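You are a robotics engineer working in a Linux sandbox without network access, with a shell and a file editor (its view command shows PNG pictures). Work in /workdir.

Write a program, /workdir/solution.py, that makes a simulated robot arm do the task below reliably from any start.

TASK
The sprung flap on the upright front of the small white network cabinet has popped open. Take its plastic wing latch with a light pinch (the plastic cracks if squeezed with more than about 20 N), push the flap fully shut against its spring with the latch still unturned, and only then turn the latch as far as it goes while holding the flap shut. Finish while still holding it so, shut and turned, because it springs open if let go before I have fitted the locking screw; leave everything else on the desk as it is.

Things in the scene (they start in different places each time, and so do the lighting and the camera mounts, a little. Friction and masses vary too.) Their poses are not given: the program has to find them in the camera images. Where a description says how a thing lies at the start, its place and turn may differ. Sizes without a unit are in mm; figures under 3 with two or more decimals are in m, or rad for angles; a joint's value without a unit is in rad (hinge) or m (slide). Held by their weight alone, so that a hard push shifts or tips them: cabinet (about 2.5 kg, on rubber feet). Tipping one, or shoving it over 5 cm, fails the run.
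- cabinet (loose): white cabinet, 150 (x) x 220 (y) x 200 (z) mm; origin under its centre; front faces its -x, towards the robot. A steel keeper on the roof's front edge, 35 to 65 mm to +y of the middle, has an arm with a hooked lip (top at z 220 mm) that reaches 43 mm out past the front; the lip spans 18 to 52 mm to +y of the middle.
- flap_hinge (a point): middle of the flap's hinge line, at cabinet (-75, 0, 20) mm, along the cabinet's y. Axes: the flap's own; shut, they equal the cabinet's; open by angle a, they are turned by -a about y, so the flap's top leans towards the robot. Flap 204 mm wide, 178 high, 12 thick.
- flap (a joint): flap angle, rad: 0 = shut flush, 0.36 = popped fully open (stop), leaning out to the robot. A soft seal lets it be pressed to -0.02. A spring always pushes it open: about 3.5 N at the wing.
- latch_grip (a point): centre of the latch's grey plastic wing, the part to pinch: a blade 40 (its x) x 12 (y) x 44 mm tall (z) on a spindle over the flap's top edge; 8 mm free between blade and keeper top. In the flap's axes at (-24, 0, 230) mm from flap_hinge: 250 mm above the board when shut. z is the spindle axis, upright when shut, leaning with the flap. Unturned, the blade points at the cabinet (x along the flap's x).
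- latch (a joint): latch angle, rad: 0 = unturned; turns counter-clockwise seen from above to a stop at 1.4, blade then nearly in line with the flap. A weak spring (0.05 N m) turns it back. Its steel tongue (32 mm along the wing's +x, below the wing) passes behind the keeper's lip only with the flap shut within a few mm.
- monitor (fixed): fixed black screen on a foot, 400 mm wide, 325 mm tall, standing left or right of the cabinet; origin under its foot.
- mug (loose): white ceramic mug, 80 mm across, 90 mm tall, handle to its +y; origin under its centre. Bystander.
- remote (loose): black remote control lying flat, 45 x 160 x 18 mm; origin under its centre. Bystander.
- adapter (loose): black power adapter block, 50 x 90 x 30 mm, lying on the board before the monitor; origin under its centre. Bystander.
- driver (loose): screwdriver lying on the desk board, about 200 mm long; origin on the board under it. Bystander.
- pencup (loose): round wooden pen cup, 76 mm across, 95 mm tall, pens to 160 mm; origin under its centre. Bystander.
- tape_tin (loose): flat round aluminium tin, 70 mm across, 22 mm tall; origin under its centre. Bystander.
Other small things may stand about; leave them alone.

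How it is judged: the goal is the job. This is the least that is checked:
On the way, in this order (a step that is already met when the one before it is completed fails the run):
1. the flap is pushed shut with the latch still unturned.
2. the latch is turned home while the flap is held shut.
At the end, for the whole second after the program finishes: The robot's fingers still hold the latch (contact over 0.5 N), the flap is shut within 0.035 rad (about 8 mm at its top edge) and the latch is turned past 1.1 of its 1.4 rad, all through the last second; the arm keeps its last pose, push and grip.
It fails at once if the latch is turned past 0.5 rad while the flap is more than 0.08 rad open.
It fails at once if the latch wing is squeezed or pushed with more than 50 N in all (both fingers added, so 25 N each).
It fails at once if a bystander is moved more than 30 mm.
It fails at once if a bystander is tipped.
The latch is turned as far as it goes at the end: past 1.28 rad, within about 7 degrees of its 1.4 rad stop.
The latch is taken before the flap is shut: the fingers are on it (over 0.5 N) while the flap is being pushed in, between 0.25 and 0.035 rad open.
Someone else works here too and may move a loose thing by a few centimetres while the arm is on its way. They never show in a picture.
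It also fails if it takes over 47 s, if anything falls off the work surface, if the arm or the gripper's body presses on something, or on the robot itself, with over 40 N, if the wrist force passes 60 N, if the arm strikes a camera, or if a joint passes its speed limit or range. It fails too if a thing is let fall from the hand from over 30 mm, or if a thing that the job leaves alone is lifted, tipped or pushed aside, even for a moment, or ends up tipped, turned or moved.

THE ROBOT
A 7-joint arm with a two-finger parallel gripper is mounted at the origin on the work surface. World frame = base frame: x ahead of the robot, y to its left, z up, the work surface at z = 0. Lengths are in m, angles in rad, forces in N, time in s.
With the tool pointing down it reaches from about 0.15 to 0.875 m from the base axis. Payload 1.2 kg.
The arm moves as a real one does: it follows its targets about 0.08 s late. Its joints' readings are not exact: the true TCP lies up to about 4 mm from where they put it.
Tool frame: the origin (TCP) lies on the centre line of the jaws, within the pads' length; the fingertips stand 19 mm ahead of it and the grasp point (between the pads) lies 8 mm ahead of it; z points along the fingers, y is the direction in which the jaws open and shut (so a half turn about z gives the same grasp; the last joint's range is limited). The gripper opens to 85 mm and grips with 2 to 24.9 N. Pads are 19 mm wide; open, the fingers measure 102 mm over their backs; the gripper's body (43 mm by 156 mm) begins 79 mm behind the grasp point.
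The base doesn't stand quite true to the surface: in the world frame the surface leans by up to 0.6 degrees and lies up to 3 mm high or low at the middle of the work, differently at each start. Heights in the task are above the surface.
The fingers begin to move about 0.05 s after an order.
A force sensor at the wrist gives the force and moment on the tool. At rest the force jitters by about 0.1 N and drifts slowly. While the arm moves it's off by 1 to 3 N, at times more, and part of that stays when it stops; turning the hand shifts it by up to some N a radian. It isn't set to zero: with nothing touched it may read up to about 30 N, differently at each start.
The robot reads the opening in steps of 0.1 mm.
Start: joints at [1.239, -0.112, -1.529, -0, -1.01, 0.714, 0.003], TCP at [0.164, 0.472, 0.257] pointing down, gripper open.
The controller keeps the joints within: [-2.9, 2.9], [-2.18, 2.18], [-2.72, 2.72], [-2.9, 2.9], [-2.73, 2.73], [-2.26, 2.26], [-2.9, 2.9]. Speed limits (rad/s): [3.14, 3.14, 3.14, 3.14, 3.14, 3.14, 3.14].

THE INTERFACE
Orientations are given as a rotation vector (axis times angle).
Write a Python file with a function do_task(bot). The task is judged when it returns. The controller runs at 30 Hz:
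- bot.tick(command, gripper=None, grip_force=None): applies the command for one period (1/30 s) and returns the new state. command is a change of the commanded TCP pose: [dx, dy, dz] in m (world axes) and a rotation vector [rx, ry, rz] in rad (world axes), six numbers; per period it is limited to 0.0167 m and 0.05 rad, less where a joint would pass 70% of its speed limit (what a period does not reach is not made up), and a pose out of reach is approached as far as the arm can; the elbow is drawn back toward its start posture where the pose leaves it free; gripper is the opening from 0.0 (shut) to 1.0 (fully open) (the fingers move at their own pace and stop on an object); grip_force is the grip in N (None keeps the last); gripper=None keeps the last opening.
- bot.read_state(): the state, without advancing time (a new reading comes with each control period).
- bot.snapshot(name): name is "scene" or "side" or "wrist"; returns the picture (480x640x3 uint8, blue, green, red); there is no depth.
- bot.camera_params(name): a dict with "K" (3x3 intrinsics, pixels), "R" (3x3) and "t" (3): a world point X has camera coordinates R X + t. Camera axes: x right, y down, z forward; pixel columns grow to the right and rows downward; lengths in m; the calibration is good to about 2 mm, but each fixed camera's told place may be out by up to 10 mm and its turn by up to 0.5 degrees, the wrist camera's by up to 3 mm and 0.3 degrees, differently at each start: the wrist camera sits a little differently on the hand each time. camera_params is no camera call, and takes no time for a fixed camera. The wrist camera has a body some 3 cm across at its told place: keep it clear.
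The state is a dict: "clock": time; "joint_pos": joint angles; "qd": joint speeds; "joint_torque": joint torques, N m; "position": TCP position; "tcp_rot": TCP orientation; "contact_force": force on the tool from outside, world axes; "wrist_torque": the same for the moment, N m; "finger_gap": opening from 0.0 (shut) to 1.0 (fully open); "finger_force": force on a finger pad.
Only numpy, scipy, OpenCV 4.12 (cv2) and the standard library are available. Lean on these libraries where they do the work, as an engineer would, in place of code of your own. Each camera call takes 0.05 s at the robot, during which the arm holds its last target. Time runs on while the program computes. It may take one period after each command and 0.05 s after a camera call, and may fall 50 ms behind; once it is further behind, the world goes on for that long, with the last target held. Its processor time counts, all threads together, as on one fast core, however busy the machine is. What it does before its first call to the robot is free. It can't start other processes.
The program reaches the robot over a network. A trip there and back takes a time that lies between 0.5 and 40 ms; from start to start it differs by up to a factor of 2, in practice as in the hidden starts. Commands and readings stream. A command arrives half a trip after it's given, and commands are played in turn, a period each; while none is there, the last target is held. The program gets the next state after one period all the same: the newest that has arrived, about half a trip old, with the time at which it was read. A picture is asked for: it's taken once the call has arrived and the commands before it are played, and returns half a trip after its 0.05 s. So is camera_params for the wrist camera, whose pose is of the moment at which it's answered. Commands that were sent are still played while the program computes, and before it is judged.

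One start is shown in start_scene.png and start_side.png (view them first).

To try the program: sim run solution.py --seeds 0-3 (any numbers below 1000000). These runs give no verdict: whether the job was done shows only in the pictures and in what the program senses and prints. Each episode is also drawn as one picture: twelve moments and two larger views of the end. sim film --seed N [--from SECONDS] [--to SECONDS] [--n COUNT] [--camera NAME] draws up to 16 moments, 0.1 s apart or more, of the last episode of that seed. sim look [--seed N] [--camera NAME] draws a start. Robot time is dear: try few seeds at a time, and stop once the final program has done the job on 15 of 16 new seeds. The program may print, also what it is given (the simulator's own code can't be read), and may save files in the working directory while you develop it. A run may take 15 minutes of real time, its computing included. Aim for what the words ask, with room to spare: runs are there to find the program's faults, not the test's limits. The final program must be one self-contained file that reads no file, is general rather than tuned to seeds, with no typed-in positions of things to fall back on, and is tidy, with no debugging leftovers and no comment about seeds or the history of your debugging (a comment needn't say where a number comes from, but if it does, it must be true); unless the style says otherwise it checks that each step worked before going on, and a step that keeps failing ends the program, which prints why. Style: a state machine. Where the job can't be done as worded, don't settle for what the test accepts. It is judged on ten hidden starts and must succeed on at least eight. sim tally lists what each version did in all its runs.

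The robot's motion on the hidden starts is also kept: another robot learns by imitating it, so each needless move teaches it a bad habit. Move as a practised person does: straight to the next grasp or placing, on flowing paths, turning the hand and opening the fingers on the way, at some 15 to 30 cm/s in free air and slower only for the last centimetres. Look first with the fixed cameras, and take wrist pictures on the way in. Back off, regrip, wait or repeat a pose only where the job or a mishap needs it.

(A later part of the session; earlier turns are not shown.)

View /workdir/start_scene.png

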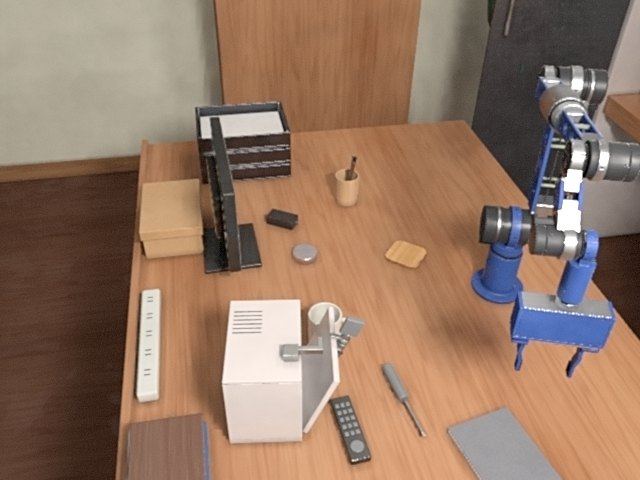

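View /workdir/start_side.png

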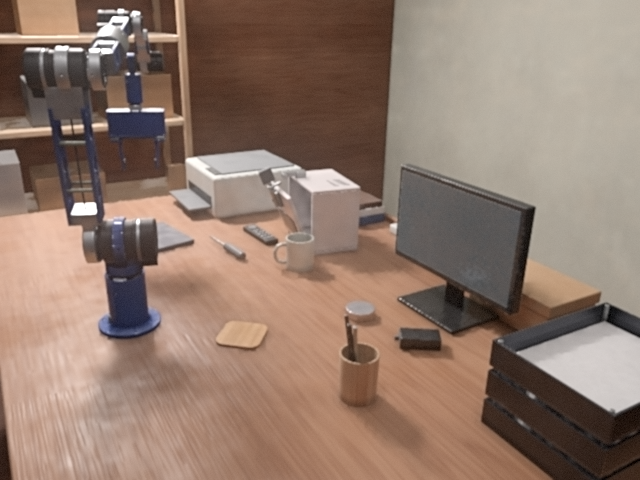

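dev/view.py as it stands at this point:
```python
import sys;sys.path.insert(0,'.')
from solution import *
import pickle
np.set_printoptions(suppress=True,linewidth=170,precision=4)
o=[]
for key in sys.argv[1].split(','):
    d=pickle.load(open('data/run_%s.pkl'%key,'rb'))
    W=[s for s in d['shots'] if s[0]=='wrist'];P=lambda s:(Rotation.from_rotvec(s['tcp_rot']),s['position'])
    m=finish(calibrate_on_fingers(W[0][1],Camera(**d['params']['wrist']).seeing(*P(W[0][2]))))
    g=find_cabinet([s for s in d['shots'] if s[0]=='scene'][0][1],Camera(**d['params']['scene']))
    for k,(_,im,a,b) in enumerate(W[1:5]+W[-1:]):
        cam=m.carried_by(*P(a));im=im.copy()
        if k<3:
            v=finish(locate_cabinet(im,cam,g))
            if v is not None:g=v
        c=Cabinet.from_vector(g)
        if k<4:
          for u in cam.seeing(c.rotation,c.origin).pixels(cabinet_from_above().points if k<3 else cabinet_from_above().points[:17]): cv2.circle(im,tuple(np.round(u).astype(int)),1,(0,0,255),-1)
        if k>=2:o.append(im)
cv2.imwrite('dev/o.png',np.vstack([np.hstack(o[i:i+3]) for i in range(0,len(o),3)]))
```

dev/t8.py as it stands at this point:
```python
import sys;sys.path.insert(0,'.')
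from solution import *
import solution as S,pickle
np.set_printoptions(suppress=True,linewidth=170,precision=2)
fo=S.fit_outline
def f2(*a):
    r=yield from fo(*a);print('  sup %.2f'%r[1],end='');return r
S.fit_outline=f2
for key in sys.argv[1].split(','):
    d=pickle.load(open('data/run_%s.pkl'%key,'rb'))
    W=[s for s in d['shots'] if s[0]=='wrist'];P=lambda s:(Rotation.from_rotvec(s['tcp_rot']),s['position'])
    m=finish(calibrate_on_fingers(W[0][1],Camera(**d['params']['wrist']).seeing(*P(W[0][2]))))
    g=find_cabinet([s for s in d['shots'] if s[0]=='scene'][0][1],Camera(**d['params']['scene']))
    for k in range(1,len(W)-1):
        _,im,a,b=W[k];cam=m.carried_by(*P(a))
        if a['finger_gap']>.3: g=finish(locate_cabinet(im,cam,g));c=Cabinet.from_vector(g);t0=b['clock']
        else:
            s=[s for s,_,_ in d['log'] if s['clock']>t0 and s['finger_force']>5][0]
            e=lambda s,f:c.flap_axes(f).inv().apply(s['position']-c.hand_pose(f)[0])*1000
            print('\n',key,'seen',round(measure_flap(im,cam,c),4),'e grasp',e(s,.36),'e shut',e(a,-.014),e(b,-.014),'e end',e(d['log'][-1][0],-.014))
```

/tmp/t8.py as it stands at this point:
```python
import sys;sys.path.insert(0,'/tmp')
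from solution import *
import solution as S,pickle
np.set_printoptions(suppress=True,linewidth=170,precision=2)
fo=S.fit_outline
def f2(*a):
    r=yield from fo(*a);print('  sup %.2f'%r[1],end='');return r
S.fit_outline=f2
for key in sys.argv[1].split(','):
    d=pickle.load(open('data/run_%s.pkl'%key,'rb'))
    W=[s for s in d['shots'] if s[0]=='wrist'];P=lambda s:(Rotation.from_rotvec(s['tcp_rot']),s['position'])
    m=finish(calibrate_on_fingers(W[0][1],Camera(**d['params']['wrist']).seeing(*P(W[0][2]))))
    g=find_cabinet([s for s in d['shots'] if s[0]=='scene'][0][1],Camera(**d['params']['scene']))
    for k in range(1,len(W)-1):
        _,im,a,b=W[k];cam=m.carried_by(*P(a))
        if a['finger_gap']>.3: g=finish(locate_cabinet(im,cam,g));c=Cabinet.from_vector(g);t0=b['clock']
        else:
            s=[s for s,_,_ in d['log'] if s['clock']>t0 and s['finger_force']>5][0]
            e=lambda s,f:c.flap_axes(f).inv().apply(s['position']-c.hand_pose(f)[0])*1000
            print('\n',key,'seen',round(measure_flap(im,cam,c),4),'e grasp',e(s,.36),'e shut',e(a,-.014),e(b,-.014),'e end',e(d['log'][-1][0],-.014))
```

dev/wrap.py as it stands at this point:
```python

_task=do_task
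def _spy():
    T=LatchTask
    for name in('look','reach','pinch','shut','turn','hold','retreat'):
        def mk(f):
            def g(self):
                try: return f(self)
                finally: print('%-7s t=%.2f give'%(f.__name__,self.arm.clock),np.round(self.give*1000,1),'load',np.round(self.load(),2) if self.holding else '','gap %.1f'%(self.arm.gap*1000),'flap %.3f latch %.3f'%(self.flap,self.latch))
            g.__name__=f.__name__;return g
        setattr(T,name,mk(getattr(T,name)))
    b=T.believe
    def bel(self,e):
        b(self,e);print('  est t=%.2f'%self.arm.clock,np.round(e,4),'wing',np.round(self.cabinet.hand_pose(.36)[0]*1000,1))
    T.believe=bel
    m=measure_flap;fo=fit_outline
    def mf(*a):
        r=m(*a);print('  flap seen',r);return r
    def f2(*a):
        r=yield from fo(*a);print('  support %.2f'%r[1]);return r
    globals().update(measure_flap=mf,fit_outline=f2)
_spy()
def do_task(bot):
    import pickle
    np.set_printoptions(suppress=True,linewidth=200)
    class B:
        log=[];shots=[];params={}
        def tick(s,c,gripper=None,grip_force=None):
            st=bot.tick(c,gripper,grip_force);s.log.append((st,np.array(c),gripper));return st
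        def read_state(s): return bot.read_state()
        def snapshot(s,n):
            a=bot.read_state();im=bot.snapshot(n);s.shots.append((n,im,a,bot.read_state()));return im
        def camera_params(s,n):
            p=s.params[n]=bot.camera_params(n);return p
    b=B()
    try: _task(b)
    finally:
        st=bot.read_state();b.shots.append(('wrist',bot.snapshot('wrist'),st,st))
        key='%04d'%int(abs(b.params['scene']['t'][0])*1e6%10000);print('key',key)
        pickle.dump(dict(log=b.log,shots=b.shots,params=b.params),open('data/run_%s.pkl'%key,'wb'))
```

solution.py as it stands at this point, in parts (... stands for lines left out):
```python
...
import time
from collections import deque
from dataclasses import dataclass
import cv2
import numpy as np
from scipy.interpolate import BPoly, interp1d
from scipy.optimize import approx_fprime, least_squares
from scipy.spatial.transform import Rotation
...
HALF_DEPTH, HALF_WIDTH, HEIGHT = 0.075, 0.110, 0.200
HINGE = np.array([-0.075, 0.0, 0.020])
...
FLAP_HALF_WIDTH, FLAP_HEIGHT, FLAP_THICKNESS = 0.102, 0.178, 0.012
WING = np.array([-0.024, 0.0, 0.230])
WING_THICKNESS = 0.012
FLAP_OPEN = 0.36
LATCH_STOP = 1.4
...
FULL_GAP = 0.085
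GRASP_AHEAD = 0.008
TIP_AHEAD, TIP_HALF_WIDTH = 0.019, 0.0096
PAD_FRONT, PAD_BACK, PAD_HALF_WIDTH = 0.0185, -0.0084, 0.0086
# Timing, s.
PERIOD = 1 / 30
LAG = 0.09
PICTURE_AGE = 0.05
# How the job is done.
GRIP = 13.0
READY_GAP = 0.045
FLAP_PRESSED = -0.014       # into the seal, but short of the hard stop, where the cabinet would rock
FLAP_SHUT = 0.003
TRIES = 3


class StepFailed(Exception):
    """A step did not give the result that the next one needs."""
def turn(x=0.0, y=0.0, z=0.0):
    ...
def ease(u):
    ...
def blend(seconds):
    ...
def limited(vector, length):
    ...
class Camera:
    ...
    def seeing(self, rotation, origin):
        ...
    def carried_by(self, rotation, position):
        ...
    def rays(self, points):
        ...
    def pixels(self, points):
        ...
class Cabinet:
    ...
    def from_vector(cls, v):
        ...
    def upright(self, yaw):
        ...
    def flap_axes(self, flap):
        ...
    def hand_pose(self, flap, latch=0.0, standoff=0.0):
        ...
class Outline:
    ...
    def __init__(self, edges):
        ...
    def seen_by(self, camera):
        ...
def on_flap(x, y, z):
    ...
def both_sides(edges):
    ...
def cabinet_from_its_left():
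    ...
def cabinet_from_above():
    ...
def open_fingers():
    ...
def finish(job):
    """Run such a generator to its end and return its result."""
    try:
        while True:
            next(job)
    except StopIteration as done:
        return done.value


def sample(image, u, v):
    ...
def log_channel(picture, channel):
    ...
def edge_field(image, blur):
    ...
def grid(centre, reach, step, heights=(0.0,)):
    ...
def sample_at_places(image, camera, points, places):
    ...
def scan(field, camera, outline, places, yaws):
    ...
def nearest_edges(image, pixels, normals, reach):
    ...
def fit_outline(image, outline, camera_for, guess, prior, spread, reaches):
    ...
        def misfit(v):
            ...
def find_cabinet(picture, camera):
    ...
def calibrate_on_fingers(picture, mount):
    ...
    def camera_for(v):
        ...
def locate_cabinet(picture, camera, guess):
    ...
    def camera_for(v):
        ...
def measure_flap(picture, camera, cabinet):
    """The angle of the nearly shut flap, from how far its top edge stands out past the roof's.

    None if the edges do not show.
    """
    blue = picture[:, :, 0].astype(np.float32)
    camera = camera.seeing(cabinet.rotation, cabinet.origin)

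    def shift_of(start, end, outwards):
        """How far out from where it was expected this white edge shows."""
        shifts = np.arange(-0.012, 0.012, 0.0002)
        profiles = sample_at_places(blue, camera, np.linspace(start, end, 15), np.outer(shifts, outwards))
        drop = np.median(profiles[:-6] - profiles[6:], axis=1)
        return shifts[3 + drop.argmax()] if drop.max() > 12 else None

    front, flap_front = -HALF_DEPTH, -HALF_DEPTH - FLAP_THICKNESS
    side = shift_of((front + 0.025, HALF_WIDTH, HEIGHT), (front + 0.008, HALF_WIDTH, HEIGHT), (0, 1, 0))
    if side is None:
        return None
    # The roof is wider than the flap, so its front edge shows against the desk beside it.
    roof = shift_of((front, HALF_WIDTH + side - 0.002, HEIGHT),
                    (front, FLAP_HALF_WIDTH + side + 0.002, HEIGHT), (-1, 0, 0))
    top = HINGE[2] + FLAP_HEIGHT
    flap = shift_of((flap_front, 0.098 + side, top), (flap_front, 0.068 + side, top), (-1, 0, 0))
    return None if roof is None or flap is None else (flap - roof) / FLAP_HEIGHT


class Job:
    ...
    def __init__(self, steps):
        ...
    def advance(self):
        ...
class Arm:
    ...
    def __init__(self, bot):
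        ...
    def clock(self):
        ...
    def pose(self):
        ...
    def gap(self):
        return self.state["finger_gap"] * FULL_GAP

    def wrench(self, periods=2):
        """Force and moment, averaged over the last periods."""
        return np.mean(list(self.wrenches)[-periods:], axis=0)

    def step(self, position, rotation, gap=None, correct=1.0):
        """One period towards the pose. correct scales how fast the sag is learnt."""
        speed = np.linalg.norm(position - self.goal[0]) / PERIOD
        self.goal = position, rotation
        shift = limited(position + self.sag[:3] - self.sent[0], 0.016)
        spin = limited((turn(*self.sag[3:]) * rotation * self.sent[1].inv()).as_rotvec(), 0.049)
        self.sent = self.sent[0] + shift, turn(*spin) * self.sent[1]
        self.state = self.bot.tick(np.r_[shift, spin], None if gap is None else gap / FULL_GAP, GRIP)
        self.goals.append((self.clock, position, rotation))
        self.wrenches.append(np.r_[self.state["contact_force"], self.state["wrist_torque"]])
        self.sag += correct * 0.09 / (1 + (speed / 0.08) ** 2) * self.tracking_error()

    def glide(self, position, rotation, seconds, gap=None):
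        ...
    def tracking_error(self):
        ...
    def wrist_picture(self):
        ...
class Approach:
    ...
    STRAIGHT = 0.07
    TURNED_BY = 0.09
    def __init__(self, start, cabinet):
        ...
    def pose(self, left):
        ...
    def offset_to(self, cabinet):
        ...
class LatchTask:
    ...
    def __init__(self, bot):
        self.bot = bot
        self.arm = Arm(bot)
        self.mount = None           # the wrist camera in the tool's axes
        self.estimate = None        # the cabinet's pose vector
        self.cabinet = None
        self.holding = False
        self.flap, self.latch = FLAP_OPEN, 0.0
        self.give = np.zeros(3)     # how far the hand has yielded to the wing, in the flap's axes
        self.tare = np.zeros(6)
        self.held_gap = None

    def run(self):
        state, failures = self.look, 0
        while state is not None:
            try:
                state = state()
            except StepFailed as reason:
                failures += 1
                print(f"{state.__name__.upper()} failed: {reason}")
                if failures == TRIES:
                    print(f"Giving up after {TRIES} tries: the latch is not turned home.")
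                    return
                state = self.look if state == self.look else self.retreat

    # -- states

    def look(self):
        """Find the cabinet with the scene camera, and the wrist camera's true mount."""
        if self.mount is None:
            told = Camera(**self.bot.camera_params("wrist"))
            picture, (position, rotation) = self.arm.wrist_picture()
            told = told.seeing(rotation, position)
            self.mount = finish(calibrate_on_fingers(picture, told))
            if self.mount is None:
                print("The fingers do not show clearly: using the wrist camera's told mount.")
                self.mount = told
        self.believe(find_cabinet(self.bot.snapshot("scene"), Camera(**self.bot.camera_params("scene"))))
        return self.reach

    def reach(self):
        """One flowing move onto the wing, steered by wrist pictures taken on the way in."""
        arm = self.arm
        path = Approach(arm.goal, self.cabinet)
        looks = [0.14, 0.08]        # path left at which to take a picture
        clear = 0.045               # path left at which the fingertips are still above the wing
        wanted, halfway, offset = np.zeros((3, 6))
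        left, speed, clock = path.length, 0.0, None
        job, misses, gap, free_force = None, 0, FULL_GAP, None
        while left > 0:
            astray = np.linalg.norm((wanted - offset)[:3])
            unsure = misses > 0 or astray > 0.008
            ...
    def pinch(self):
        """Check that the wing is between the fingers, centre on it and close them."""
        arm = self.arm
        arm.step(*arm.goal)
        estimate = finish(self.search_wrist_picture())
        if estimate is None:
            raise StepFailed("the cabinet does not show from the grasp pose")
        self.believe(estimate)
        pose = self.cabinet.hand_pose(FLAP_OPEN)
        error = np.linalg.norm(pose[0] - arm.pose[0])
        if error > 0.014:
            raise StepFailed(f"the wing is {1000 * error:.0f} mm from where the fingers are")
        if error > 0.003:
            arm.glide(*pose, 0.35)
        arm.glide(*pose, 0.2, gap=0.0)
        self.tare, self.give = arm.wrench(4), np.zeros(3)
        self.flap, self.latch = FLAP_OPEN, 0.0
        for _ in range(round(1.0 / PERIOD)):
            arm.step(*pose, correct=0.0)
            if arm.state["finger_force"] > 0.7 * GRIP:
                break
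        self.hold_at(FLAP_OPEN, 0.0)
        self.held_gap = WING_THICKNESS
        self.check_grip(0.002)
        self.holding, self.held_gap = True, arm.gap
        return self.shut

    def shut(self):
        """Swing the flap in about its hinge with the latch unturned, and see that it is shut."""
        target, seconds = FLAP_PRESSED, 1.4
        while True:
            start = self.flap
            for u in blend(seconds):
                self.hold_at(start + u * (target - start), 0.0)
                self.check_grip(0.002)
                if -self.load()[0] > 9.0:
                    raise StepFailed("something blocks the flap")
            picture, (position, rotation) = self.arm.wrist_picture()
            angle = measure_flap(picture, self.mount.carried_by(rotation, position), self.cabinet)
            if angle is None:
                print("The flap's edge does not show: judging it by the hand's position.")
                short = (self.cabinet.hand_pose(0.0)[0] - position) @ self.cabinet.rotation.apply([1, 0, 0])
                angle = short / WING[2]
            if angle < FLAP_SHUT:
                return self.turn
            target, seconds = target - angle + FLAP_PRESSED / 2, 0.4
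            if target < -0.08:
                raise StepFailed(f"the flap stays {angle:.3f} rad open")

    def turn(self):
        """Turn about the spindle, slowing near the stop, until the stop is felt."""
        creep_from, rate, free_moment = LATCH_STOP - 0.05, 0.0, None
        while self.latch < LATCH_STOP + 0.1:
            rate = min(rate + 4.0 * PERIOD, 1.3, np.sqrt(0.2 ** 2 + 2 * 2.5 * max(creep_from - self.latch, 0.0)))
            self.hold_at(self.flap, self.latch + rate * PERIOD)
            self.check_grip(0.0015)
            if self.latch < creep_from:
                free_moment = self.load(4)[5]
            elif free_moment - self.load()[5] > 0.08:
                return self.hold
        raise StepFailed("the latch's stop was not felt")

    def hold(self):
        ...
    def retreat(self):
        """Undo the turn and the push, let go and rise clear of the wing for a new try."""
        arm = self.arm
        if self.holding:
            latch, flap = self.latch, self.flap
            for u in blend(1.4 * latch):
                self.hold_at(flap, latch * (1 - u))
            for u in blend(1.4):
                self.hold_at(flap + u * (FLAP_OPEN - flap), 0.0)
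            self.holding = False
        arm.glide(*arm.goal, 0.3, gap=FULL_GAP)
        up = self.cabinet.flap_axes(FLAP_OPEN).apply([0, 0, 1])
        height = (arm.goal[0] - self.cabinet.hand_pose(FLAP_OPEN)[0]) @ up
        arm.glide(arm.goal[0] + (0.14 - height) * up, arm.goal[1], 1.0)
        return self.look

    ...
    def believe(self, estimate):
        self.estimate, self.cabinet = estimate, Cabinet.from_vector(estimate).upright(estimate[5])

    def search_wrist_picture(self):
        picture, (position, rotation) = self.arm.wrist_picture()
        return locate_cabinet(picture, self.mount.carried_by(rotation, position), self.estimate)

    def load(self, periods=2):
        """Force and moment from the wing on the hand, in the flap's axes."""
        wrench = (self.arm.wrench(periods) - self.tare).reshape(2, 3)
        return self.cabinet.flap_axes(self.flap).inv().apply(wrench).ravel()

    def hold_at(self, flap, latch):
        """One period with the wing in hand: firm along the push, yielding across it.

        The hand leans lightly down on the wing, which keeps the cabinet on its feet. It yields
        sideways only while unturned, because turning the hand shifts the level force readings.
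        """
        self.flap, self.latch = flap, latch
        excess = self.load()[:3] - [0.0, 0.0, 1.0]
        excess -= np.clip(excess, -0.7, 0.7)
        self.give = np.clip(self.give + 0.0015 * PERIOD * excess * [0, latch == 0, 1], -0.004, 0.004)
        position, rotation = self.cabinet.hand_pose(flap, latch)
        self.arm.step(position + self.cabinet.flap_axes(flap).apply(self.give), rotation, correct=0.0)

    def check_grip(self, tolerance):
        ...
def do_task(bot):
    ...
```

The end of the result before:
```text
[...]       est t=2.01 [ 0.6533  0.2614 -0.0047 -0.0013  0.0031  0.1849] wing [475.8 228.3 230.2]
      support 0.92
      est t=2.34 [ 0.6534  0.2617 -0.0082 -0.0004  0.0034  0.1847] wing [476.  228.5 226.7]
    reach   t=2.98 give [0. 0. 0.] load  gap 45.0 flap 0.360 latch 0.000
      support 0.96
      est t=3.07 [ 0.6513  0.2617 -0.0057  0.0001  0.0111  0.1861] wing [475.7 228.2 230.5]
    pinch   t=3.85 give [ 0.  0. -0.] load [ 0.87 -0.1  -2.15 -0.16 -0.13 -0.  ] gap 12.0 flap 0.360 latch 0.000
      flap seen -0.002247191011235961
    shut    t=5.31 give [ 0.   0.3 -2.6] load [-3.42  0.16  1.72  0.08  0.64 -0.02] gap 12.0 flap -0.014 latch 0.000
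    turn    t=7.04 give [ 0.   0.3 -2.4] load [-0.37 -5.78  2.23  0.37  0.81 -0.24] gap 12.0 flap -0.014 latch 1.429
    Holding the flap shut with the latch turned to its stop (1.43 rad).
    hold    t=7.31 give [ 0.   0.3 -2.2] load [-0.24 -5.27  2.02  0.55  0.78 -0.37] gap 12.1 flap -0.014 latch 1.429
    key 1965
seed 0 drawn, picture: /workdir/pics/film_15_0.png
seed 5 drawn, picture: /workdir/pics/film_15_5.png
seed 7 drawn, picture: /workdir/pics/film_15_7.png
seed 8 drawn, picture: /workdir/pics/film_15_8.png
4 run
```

```bash
cd /workdir; python3 dev/view.py 3421,9679,9514,1965; python3 dev/t8.py 3421,9679,9514,1965
```

View /workdir/dev/o.png

```text
  sup 1.00  sup 0.85  sup 0.86  sup 0.78
 3421 seen -0.064 e grasp [-0.89 -0.18  0.05] e shut [-6.52 -0.59 -1.04] [-5.98 -0.61 -0.97] e end [-0.32 -1.11 -0.51]
  sup 1.00  sup 0.99  sup 0.98  sup 0.96
 9679 seen 0.0056 e grasp [-0.06 -1.01  0.1 ] e shut [-4.65 -1.77 -0.31] [-4.19 -1.74 -0.21] e end [ 1.12 -0.82  0.38]

 9679 seen -0.0202 e grasp [-0.06 -1.01  0.1 ] e shut [ 1.44 -1.64  0.44] [ 1.52 -1.66  0.47] e end [ 1.12 -0.82  0.38]
  sup 1.00  sup 0.99  sup 0.99  sup 0.93
 9514 seen 0.0 e grasp [-0.17 -0.27 -0.34] e shut [-3.8  -1.21 -0.62] [-3.28 -1.18 -0.57] e end [ 0.09 -0.53 -0.16]
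  sup 1.00  sup 0.93  sup 0.92  sup 0.96
 1965 seen -0.0022 e grasp [0.63 0.71 1.09] e shut [-2.32  0.17  0.76] [-2.01  0.25  0.79] e end [0.09 1.34 1.18]
```

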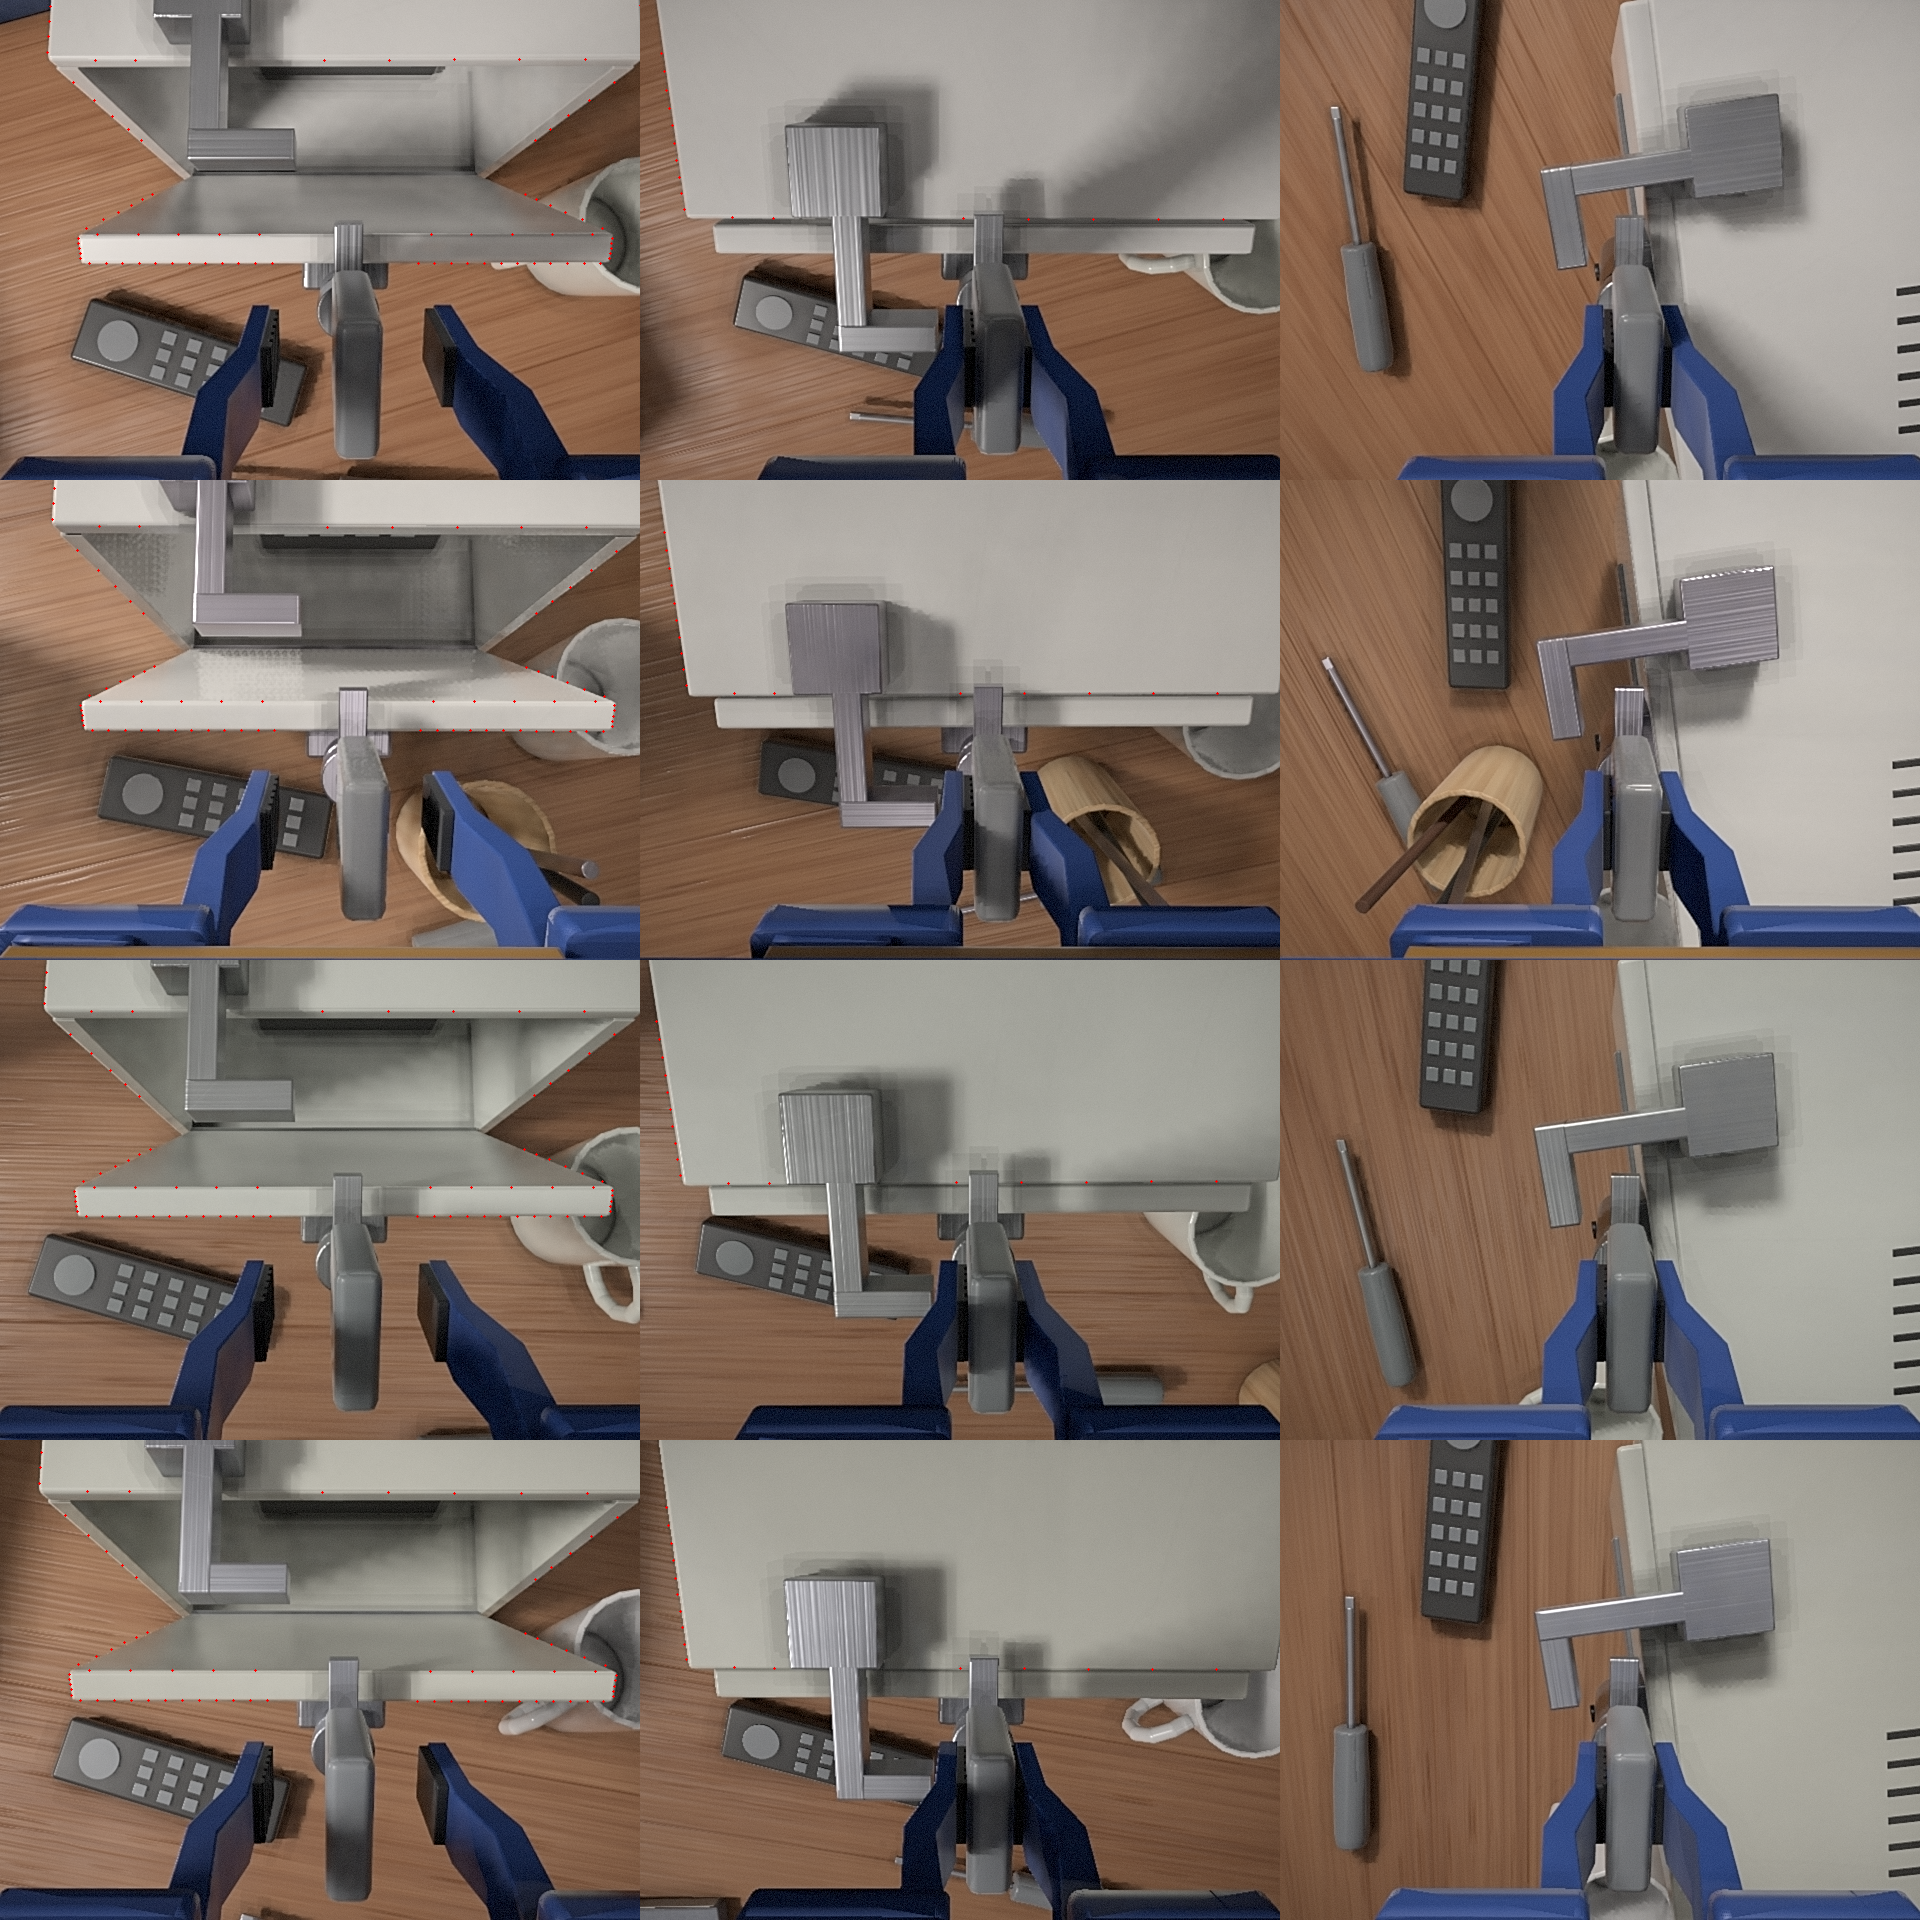

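```bash
cd /workdir; python3 - <<'E'
s=open('dev/p1_vision.py').read()
s=s.replace('''    def shift_of(start, end, outwards):''','''    def shift_of(start, end, outwards, least=-0.012):''').replace("np.arange(-0.012, 0.012, 0.0002)","np.arange(least, 0.012, 0.0002)")
a=s.index("    top = HINGE[2] + FLAP_HEIGHT")
s=s[:a]+'''    if roof is None:
        return None
    x, top = front - roof - FLAP_THICKNESS, HINGE[2] + FLAP_HEIGHT
    flap = shift_of((x, 0.098 + side, top), (x, 0.068 + side, top), (-1, 0, 0), least=-0.0055)
    return None if flap is None else flap / FLAP_HEIGHT
'''
s=s.replace("front, flap_front = -HALF_DEPTH, -HALF_DEPTH - FLAP_THICKNESS","front = -HALF_DEPTH")
s=s.replace("FLAP_PRESSED = -0.014 ","FLAP_PRESSED = -0.011 ")
open('dev/p1_vision.py','w').write(s)

s=open('dev/p2_arm.py').read()
s=s.replace('''gap=None, correct=1.0):
        """One period towards the pose. correct scales how fast the sag is learnt."""''','''gap=None, firm=None):
        """One period towards the pose. Given firm, sag is made up only along that vector."""''')
s=s.replace('''        self.sag += correct * 0.09 / (1 + (speed / 0.08) ** 2) * self.tracking_error()
''','''        error = self.tracking_error()
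        if firm is not None:
            error = np.r_[firm * (firm @ error[:3]), np.zeros(3)]
        self.sag += 0.09 / (1 + (speed / 0.08) ** 2) * error
''')
open('dev/p2_arm.py','w').write(s)

s=open('dev/p3_task.py').read()
a=s.index("        pose = self.cabinet.hand_pose(FLAP_OPEN)\n");b=s.index("    def turn(self)")
s=s[:a]+'''        self.flap, self.latch = FLAP_OPEN, 0.0
        error = self.hand_offset(FLAP_OPEN)
        if np.linalg.norm(error) > 0.014:
            raise StepFailed(f"the wing is {1000 * np.linalg.norm(error):.0f} mm from where the fingers are")
        # A pinch a little higher or lower on the wing is as good.
        height = np.clip(error[2], -0.005, 0.005)
        pose = self.cabinet.hand_pose(FLAP_OPEN, standoff=height)
        if np.linalg.norm(error - [0, 0, height]) > 0.003:
            arm.glide(*pose, 0.4)
        arm.glide(*pose, 0.2, gap=0.0)
        self.tare = arm.wrench(4)
        for _ in range(round(1.0 / PERIOD)):
            arm.step(*pose, firm=np.zeros(3))
            if arm.state["finger_force"] > 0.7 * GRIP:
                break
        self.anchor, self.give = np.array([self.hand_offset(FLAP_OPEN)[0], 0.0, height]), np.zeros(3)
        self.hold_at(FLAP_OPEN, 0.0)
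        self.held_gap = WING_THICKNESS
        self.check_grip(0.002)
        self.holding, self.held_gap = True, arm.gap
        return self.shut

    def shut(self):
        """Swing the flap in about its hinge with the latch unturned, and see that it is shut."""
        target, seconds = FLAP_PRESSED, 1.4
        while True:
            start = self.flap
            for u in blend(seconds):
                self.push_to(start + u * (target - start))
            for _ in range(round(0.6 / PERIOD)):
                if self.flap_by_hand() < target + 0.007:
                    break
                self.push_to(target)
            picture, (position, rotation) = self.arm.wrist_picture()
            angle = measure_flap(picture, self.mount.carried_by(rotation, position), self.cabinet)
            if angle is None:
                print("The flap's edge does not show: judging it by the hand's position.")
                angle = self.flap_by_hand()
            if angle < FLAP_SHUT:
                return self.turn
            target, seconds = self.flap_by_hand() - angle + FLAP_PRESSED, 0.4
            if target < -0.08 or self.arm.clock > self.gripped_at + 5.0:
                raise StepFailed(f"the flap stays {angle:.3f} rad open")

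'''+s[b:]
s=s.replace(" or self.arm.clock > self.gripped_at + 5.0","").replace('''        while True:
            start = self.flap''','''        for _ in range(TRIES):
            start = self.flap''').replace('''            if target < -0.08:
                raise StepFailed(f"the flap stays {angle:.3f} rad open")
''','''        raise StepFailed(f"the flap stays {angle:.3f} rad open")
''')
s=s.replace('''        self.give = np.zeros(3)     # how far the hand has yielded to the wing, in the flap's axes
''','''        self.anchor = np.zeros(3)   # where on the wing the fingers closed, in the flap's axes
        self.give = np.zeros(3)     # how far the hand has yielded since
''')
s=s.replace('''        self.arm.step(position + self.cabinet.flap_axes(flap).apply(self.give), rotation, correct=0.0)
''','''        axes = self.cabinet.flap_axes(flap)
        self.arm.step(position + axes.apply(self.anchor + self.give), rotation, firm=axes.apply([1, 0, 0]))

    def push_to(self, flap):
        self.hold_at(flap, 0.0)
        self.check_grip(0.002)
        if -self.load()[0] > 9.0:
            raise StepFailed("something blocks the flap")
''')
s=s.replace('''    def load(self''','''    def hand_offset(self, flap):
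        """From the middle of the wing at this flap angle to the hand, in the flap's axes."""
        return self.cabinet.flap_axes(flap).inv().apply(self.arm.pose[0] - self.cabinet.hand_pose(flap)[0])

    def flap_by_hand(self):
        """The flap's angle as the hand's position tells it."""
        return self.flap - (self.hand_offset(self.flap)[0] - self.anchor[0]) / (WING[2] + GRASP_AHEAD)

    def load(self''')
s=s.replace('''        height = (arm.goal[0] - self.cabinet.hand_pose(FLAP_OPEN)[0]) @ up
        arm.glide(arm.goal[0] + (0.14 - height) * up, arm.goal[1], 1.0)''','''        arm.glide(arm.goal[0] + (0.14 - self.hand_offset(FLAP_OPEN)[2]) * up, arm.goal[1], 1.0)''')
open('dev/p3_task.py','w').write(s)
s=open('dev/wrap.py').read()
s=s.replace("(self.flap,self.latch))","(self.flap,self.latch),'byhand %.4f'%self.flap_by_hand(),np.round(self.anchor*1000,1))")
open('dev/wrap.py','w').write(s)
E
cat dev/p1_vision.py dev/p2_arm.py dev/p3_task.py > solution.py; python3 dev/t8.py 3421,9679,9514,1965,5285,0171|grep seen;  cat solution.py dev/wrap.py > dev/dbg.py; sim run dev/dbg.py --seeds 0,10,12,13
```

```text
 3421 seen 0.0118 e grasp [-0.89 -0.18  0.05] e shut [-6.52 -0.59 -1.04] [-5.98 -0.61 -0.97] e end [-0.32 -1.11 -0.51]
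 9679 seen 0.0062 e grasp [-0.06 -1.01  0.1 ] e shut [-4.65 -1.77 -0.31] [-4.19 -1.74 -0.21] e end [ 1.12 -0.82  0.38]
 9679 seen -0.0197 e grasp [-0.06 -1.01  0.1 ] e shut [ 1.44 -1.64  0.44] [ 1.52 -1.66  0.47] e end [ 1.12 -0.82  0.38]
 9514 seen -0.0006 e grasp [-0.17 -0.27 -0.34] e shut [-3.8  -1.21 -0.62] [-3.28 -1.18 -0.57] e end [ 0.09 -0.53 -0.16]
 1965 seen -0.0006 e grasp [0.63 0.71 1.09] e shut [-2.32  0.17  0.76] [-2.01  0.25  0.79] e end [0.09 1.34 1.18]
 5285 seen -0.0028 e grasp [ 0.61 -0.21 -1.43] e shut [-2.13 -0.95 -2.67] [-1.7  -0.96 -2.61] e end [ 0.35 -0.48 -2.3 ]
 0171 seen -0.0208 e grasp [-2.7   0.01 -0.7 ] e shut [-1.38 -1.07 -0.38] [-1.37 -1.05 -0.34] e end [ 0.24 -2.56 -0.35]
seed 0: ran (8.52 s, 0.07 s of it while the program computed)
  peaks (forces smoothed over 0.04 s; joint_speed as a share of its limit): {'wrist_N': 6.62, 'joint_speed': 0.41}
  printed:
      support 1.00
      est t=0.07 [ 0.663  0.189  0.     0.     0.    -0.3  ] wing [489.8 242.6 234.3]
    look    t=0.07 give [0. 0. 0.] load  gap 85.0 flap 0.360 latch 0.000 byhand 1.8307 [0. 0. 0.]
      support 0.85
      est t=2.17 [ 0.6746  0.1973 -0.0011 -0.0002  0.0065 -0.2785] wing [501.7 247.2 234.3]
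      support 0.86
      est t=2.47 [ 0.6726  0.1971 -0.0004  0.001   0.0137 -0.2764] wing [501.3 246.3 236.3]
    reach   t=3.13 give [0. 0. 0.] load  gap 45.0 flap 0.360 latch 0.000 byhand 0.3546 [0. 0. 0.]
      support 0.78
      est t=3.23 [ 0.6748  0.1961  0.0006  0.001   0.0012 -0.2811] wing [500.9 246.2 235.2]
    pinch   t=3.69 give [ 0. -0. -0.] load [-0.74 -1.54  3.15 -0.19  0.14 -0.  ] gap 12.0 flap 0.360 latch 0.000 byhand 0.3579 [-0.9  0.   1.1]
      flap seen -0.003932584269662966
    shut    t=5.16 give [ 0.  -3.2 -0.7] load [-4.3  -1.95 -0.99 -0.16  0.59 -0.09] gap 12.0 flap -0.011 latch 0.000 byhand -0.0125 [-0.9  0.   1.1]
    turn    t=6.89 give [ 0.  -3.2 -3.3] load [-11.76   5.84   1.54  -0.18   0.73  -0.17] gap 12.0 flap -0.011 latch 1.429 byhand -0.0103 [-0.9  0.   1.1]
    Holding the flap shut with the latch turned to its stop (1.43 rad).
    hold    t=7.16 give [ 0.  -3.2 -3.2] load [-12.25   6.63   2.21  -0.     0.82  -0.33] gap 12.1 flap -0.011 latch 1.429 byhand -0.0098 [-0.9  0.   1.1]
    key 3421
seed 10: ran (8.42 s, 0.07 s of it while the program computed)
  peaks (forces smoothed over 0.04 s; joint_speed as a share of its limit): {'wrist_N': 5.6, 'joint_speed': 0.41}
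  printed:
      support 0.98
      est t=0.06 [ 0.642  0.165  0.     0.     0.    -0.225] wing [465.3 205.4 234.3]
    look    t=0.06 give [0. 0. 0.] load  gap 85.0 flap 0.360 latch 0.000 byhand 1.7319 [0. 0. 0.]
      support 0.91
      est t=2.11 [ 0.6402  0.1614 -0.003   0.0001  0.0119 -0.2138] wing [465.8 199.9 233.3]
      support 0.86
      est t=2.41 [ 0.6409  0.1606 -0.0046  0.0003  0.0102 -0.2151] wing [466.1 199.2 231.5]
    reach   t=3.08 give [0. 0. 0.] load  gap 45.0 flap 0.360 latch 0.000 byhand 0.3562 [0. 0. 0.]
      support 0.89
      est t=3.17 [ 0.6397  0.1612 -0.003   0.0025  0.0128 -0.2141] wing [465.5 199.1 233.6]
    pinch   t=3.63 give [0. 0. 0.] load [-1.02 -0.25  2.83 -0.1   0.17  0.01] gap 12.0 flap 0.360 latch 0.000 byhand 0.3583 [-0.7  0.  -1.7]
      flap seen -0.01067415730337082
    shut    t=5.10 give [ 0.   0.2 -0. ] load [-5.01 -0.16 -1.48  0.31  0.6   0.21] gap 12.0 flap -0.011 latch 0.000 byhand -0.0144 [-0.7  0.  -1.7]
    turn    t=6.80 give [ 0.   0.2 -4. ] load [-7.26 -4.59  2.1  -0.26  1.09 -0.75] gap 12.0 flap -0.011 latch 1.422 byhand -0.0096 [-0.7  0.  -1.7]
    Holding the flap shut with the latch turned to its stop (1.42 rad).
    hold    t=7.07 give [ 0.   0.2 -3.8] load [-7.25 -4.62  2.24 -0.24  1.09 -0.92] gap 12.0 flap -0.011 latch 1.422 byhand -0.0098 [-0.7  0.  -1.7]
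    key 7593
seed 12: ran (9.72 s, 0.06 s of it while the program computed)
  peaks (forces smoothed over 0.04 s; joint_speed as a share of its limit): {'wrist_N': 6.39, 'joint_speed': 0.42}
  printed:
      support 1.00
      est t=0.06 [ 0.603 -0.351  0.     0.     0.    -0.375] wing [ 434.3 -284.6  234.3]
    look    t=0.06 give [0. 0. 0.] load  gap 85.0 flap 0.360 latch 0.000 byhand 2.4150 [0. 0. 0.]
      support 0.95
      est t=3.31 [ 0.6035 -0.3422 -0.0011  0.0002  0.0009 -0.3584] wing [ 434.  -278.7  233.4]
      support 0.97
      est t=3.64 [ 0.6038 -0.3423 -0.0031  0.      0.0022 -0.3591] wing [ 434.5 -278.6  231.6]
    reach   t=4.28 give [0. 0. 0.] load  gap 45.0 flap 0.360 latch 0.000 byhand 0.3543 [0. 0. 0.]
      support 0.89
      est t=4.37 [ 0.6019 -0.3428 -0.0018  0.0001  0.0074 -0.3591] wing [ 433.9 -279.1  233.8]
    pinch   t=4.83 give [ 0.  0. -0.] load [ 0.21  0.21 -0.28  0.01 -0.01  0.01] gap 12.0 flap 0.360 latch 0.000 byhand 0.3599 [-0.6  0.  -1.4]
      flap seen -0.011797752808988796
    shut    t=6.29 give [0.  0.3 0.5] load [-4.71  0.16  0.54 -0.17  0.81  0.31] gap 12.0 flap -0.011 latch 0.000 byhand -0.0148 [-0.6  0.  -1.4]
    turn    t=8.09 give [ 0.   0.3 -2.7] load [-4.07 -2.22  0.24 -0.25  0.41  0.77] gap 12.0 flap -0.011 latch 1.442 byhand -0.0060 [-0.6  0.  -1.4]
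    Holding the flap shut with the latch turned to its stop (1.44 rad).
    hold    t=8.36 give [ 0.   0.3 -2.7] load [-3.88 -2.11  0.18 -0.17  0.43  0.71] gap 12.2 flap -0.011 latch 1.442 byhand -0.0036 [-0.6  0.  -1.4]
    key 1945
seed 13: ran (9.65 s, 0.05 s of it while the program computed)
  peaks (forces smoothed over 0.04 s; joint_speed as a share of its limit): {'wrist_N': 6.25, 'joint_speed': 0.42}
  printed:
      support 1.00
      est t=0.06 [ 0.594 -0.342  0.     0.     0.    -0.205] wing [ 416.5 -305.1  234.3]
    look    t=0.06 give [0. 0. 0.] load  gap 85.0 flap 0.360 latch 0.000 byhand 1.9288 [0. 0. 0.]
      support 0.95
      est t=3.38 [ 0.6024 -0.3405 -0.0046  0.0002  0.0054 -0.1874] wing [ 425.5 -306.8  230.7]
      support 1.00
      est t=3.68 [ 0.6014 -0.3393 -0.0067 -0.      0.0092 -0.1879] wing [ 425.4 -305.5  229.2]
    reach   t=4.35 give [0. 0. 0.] load  gap 45.0 flap 0.360 latch 0.000 byhand 0.3563 [0. 0. 0.]
      support 0.99
      est t=4.44 [ 0.5988 -0.3383 -0.0057  0.0008  0.0161 -0.1868] wing [ 424.4 -304.8  231.5]
    pinch   t=4.89 give [ 0.  0. -0.] load [ 0.07  0.1   0.2  -0.   -0.02  0.  ] gap 12.0 flap 0.360 latch 0.000 byhand 0.3598 [ 0.6  0.  -2.3]
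      flap seen -0.009550561797752844
    shut    t=6.35 give [0.  0.6 1.1] load [-2.36 -0.16 -0.85  0.28  0.82  0.11] gap 12.0 flap -0.011 latch 0.000 byhand -0.0169 [ 0.6  0.  -2.3]
    turn    t=8.02 give [ 0.   0.6 -3.4] load [-5.57 -2.93  1.14  0.72  1.1  -0.48] gap 12.0 flap -0.011 latch 1.416 byhand -0.0087 [ 0.6  0.  -2.3]
    Holding the flap shut with the latch turned to its stop (1.41 rad).
    hold    t=8.28 give [ 0.   0.6 -3.4] load [-5.71 -2.35  2.23  0.81  1.08 -0.62] gap 12.0 flap -0.011 latch 1.416 byhand -0.0076 [ 0.6  0.  -2.3]
    key 4832
seed 0 drawn, picture: /workdir/pics/film_19_0.png
seed 10 drawn, picture: /workdir/pics/film_19_10.png
seed 12 drawn, picture: /workdir/pics/film_19_12.png
seed 13 drawn, picture: /workdir/pics/film_19_13.png
4 run
```

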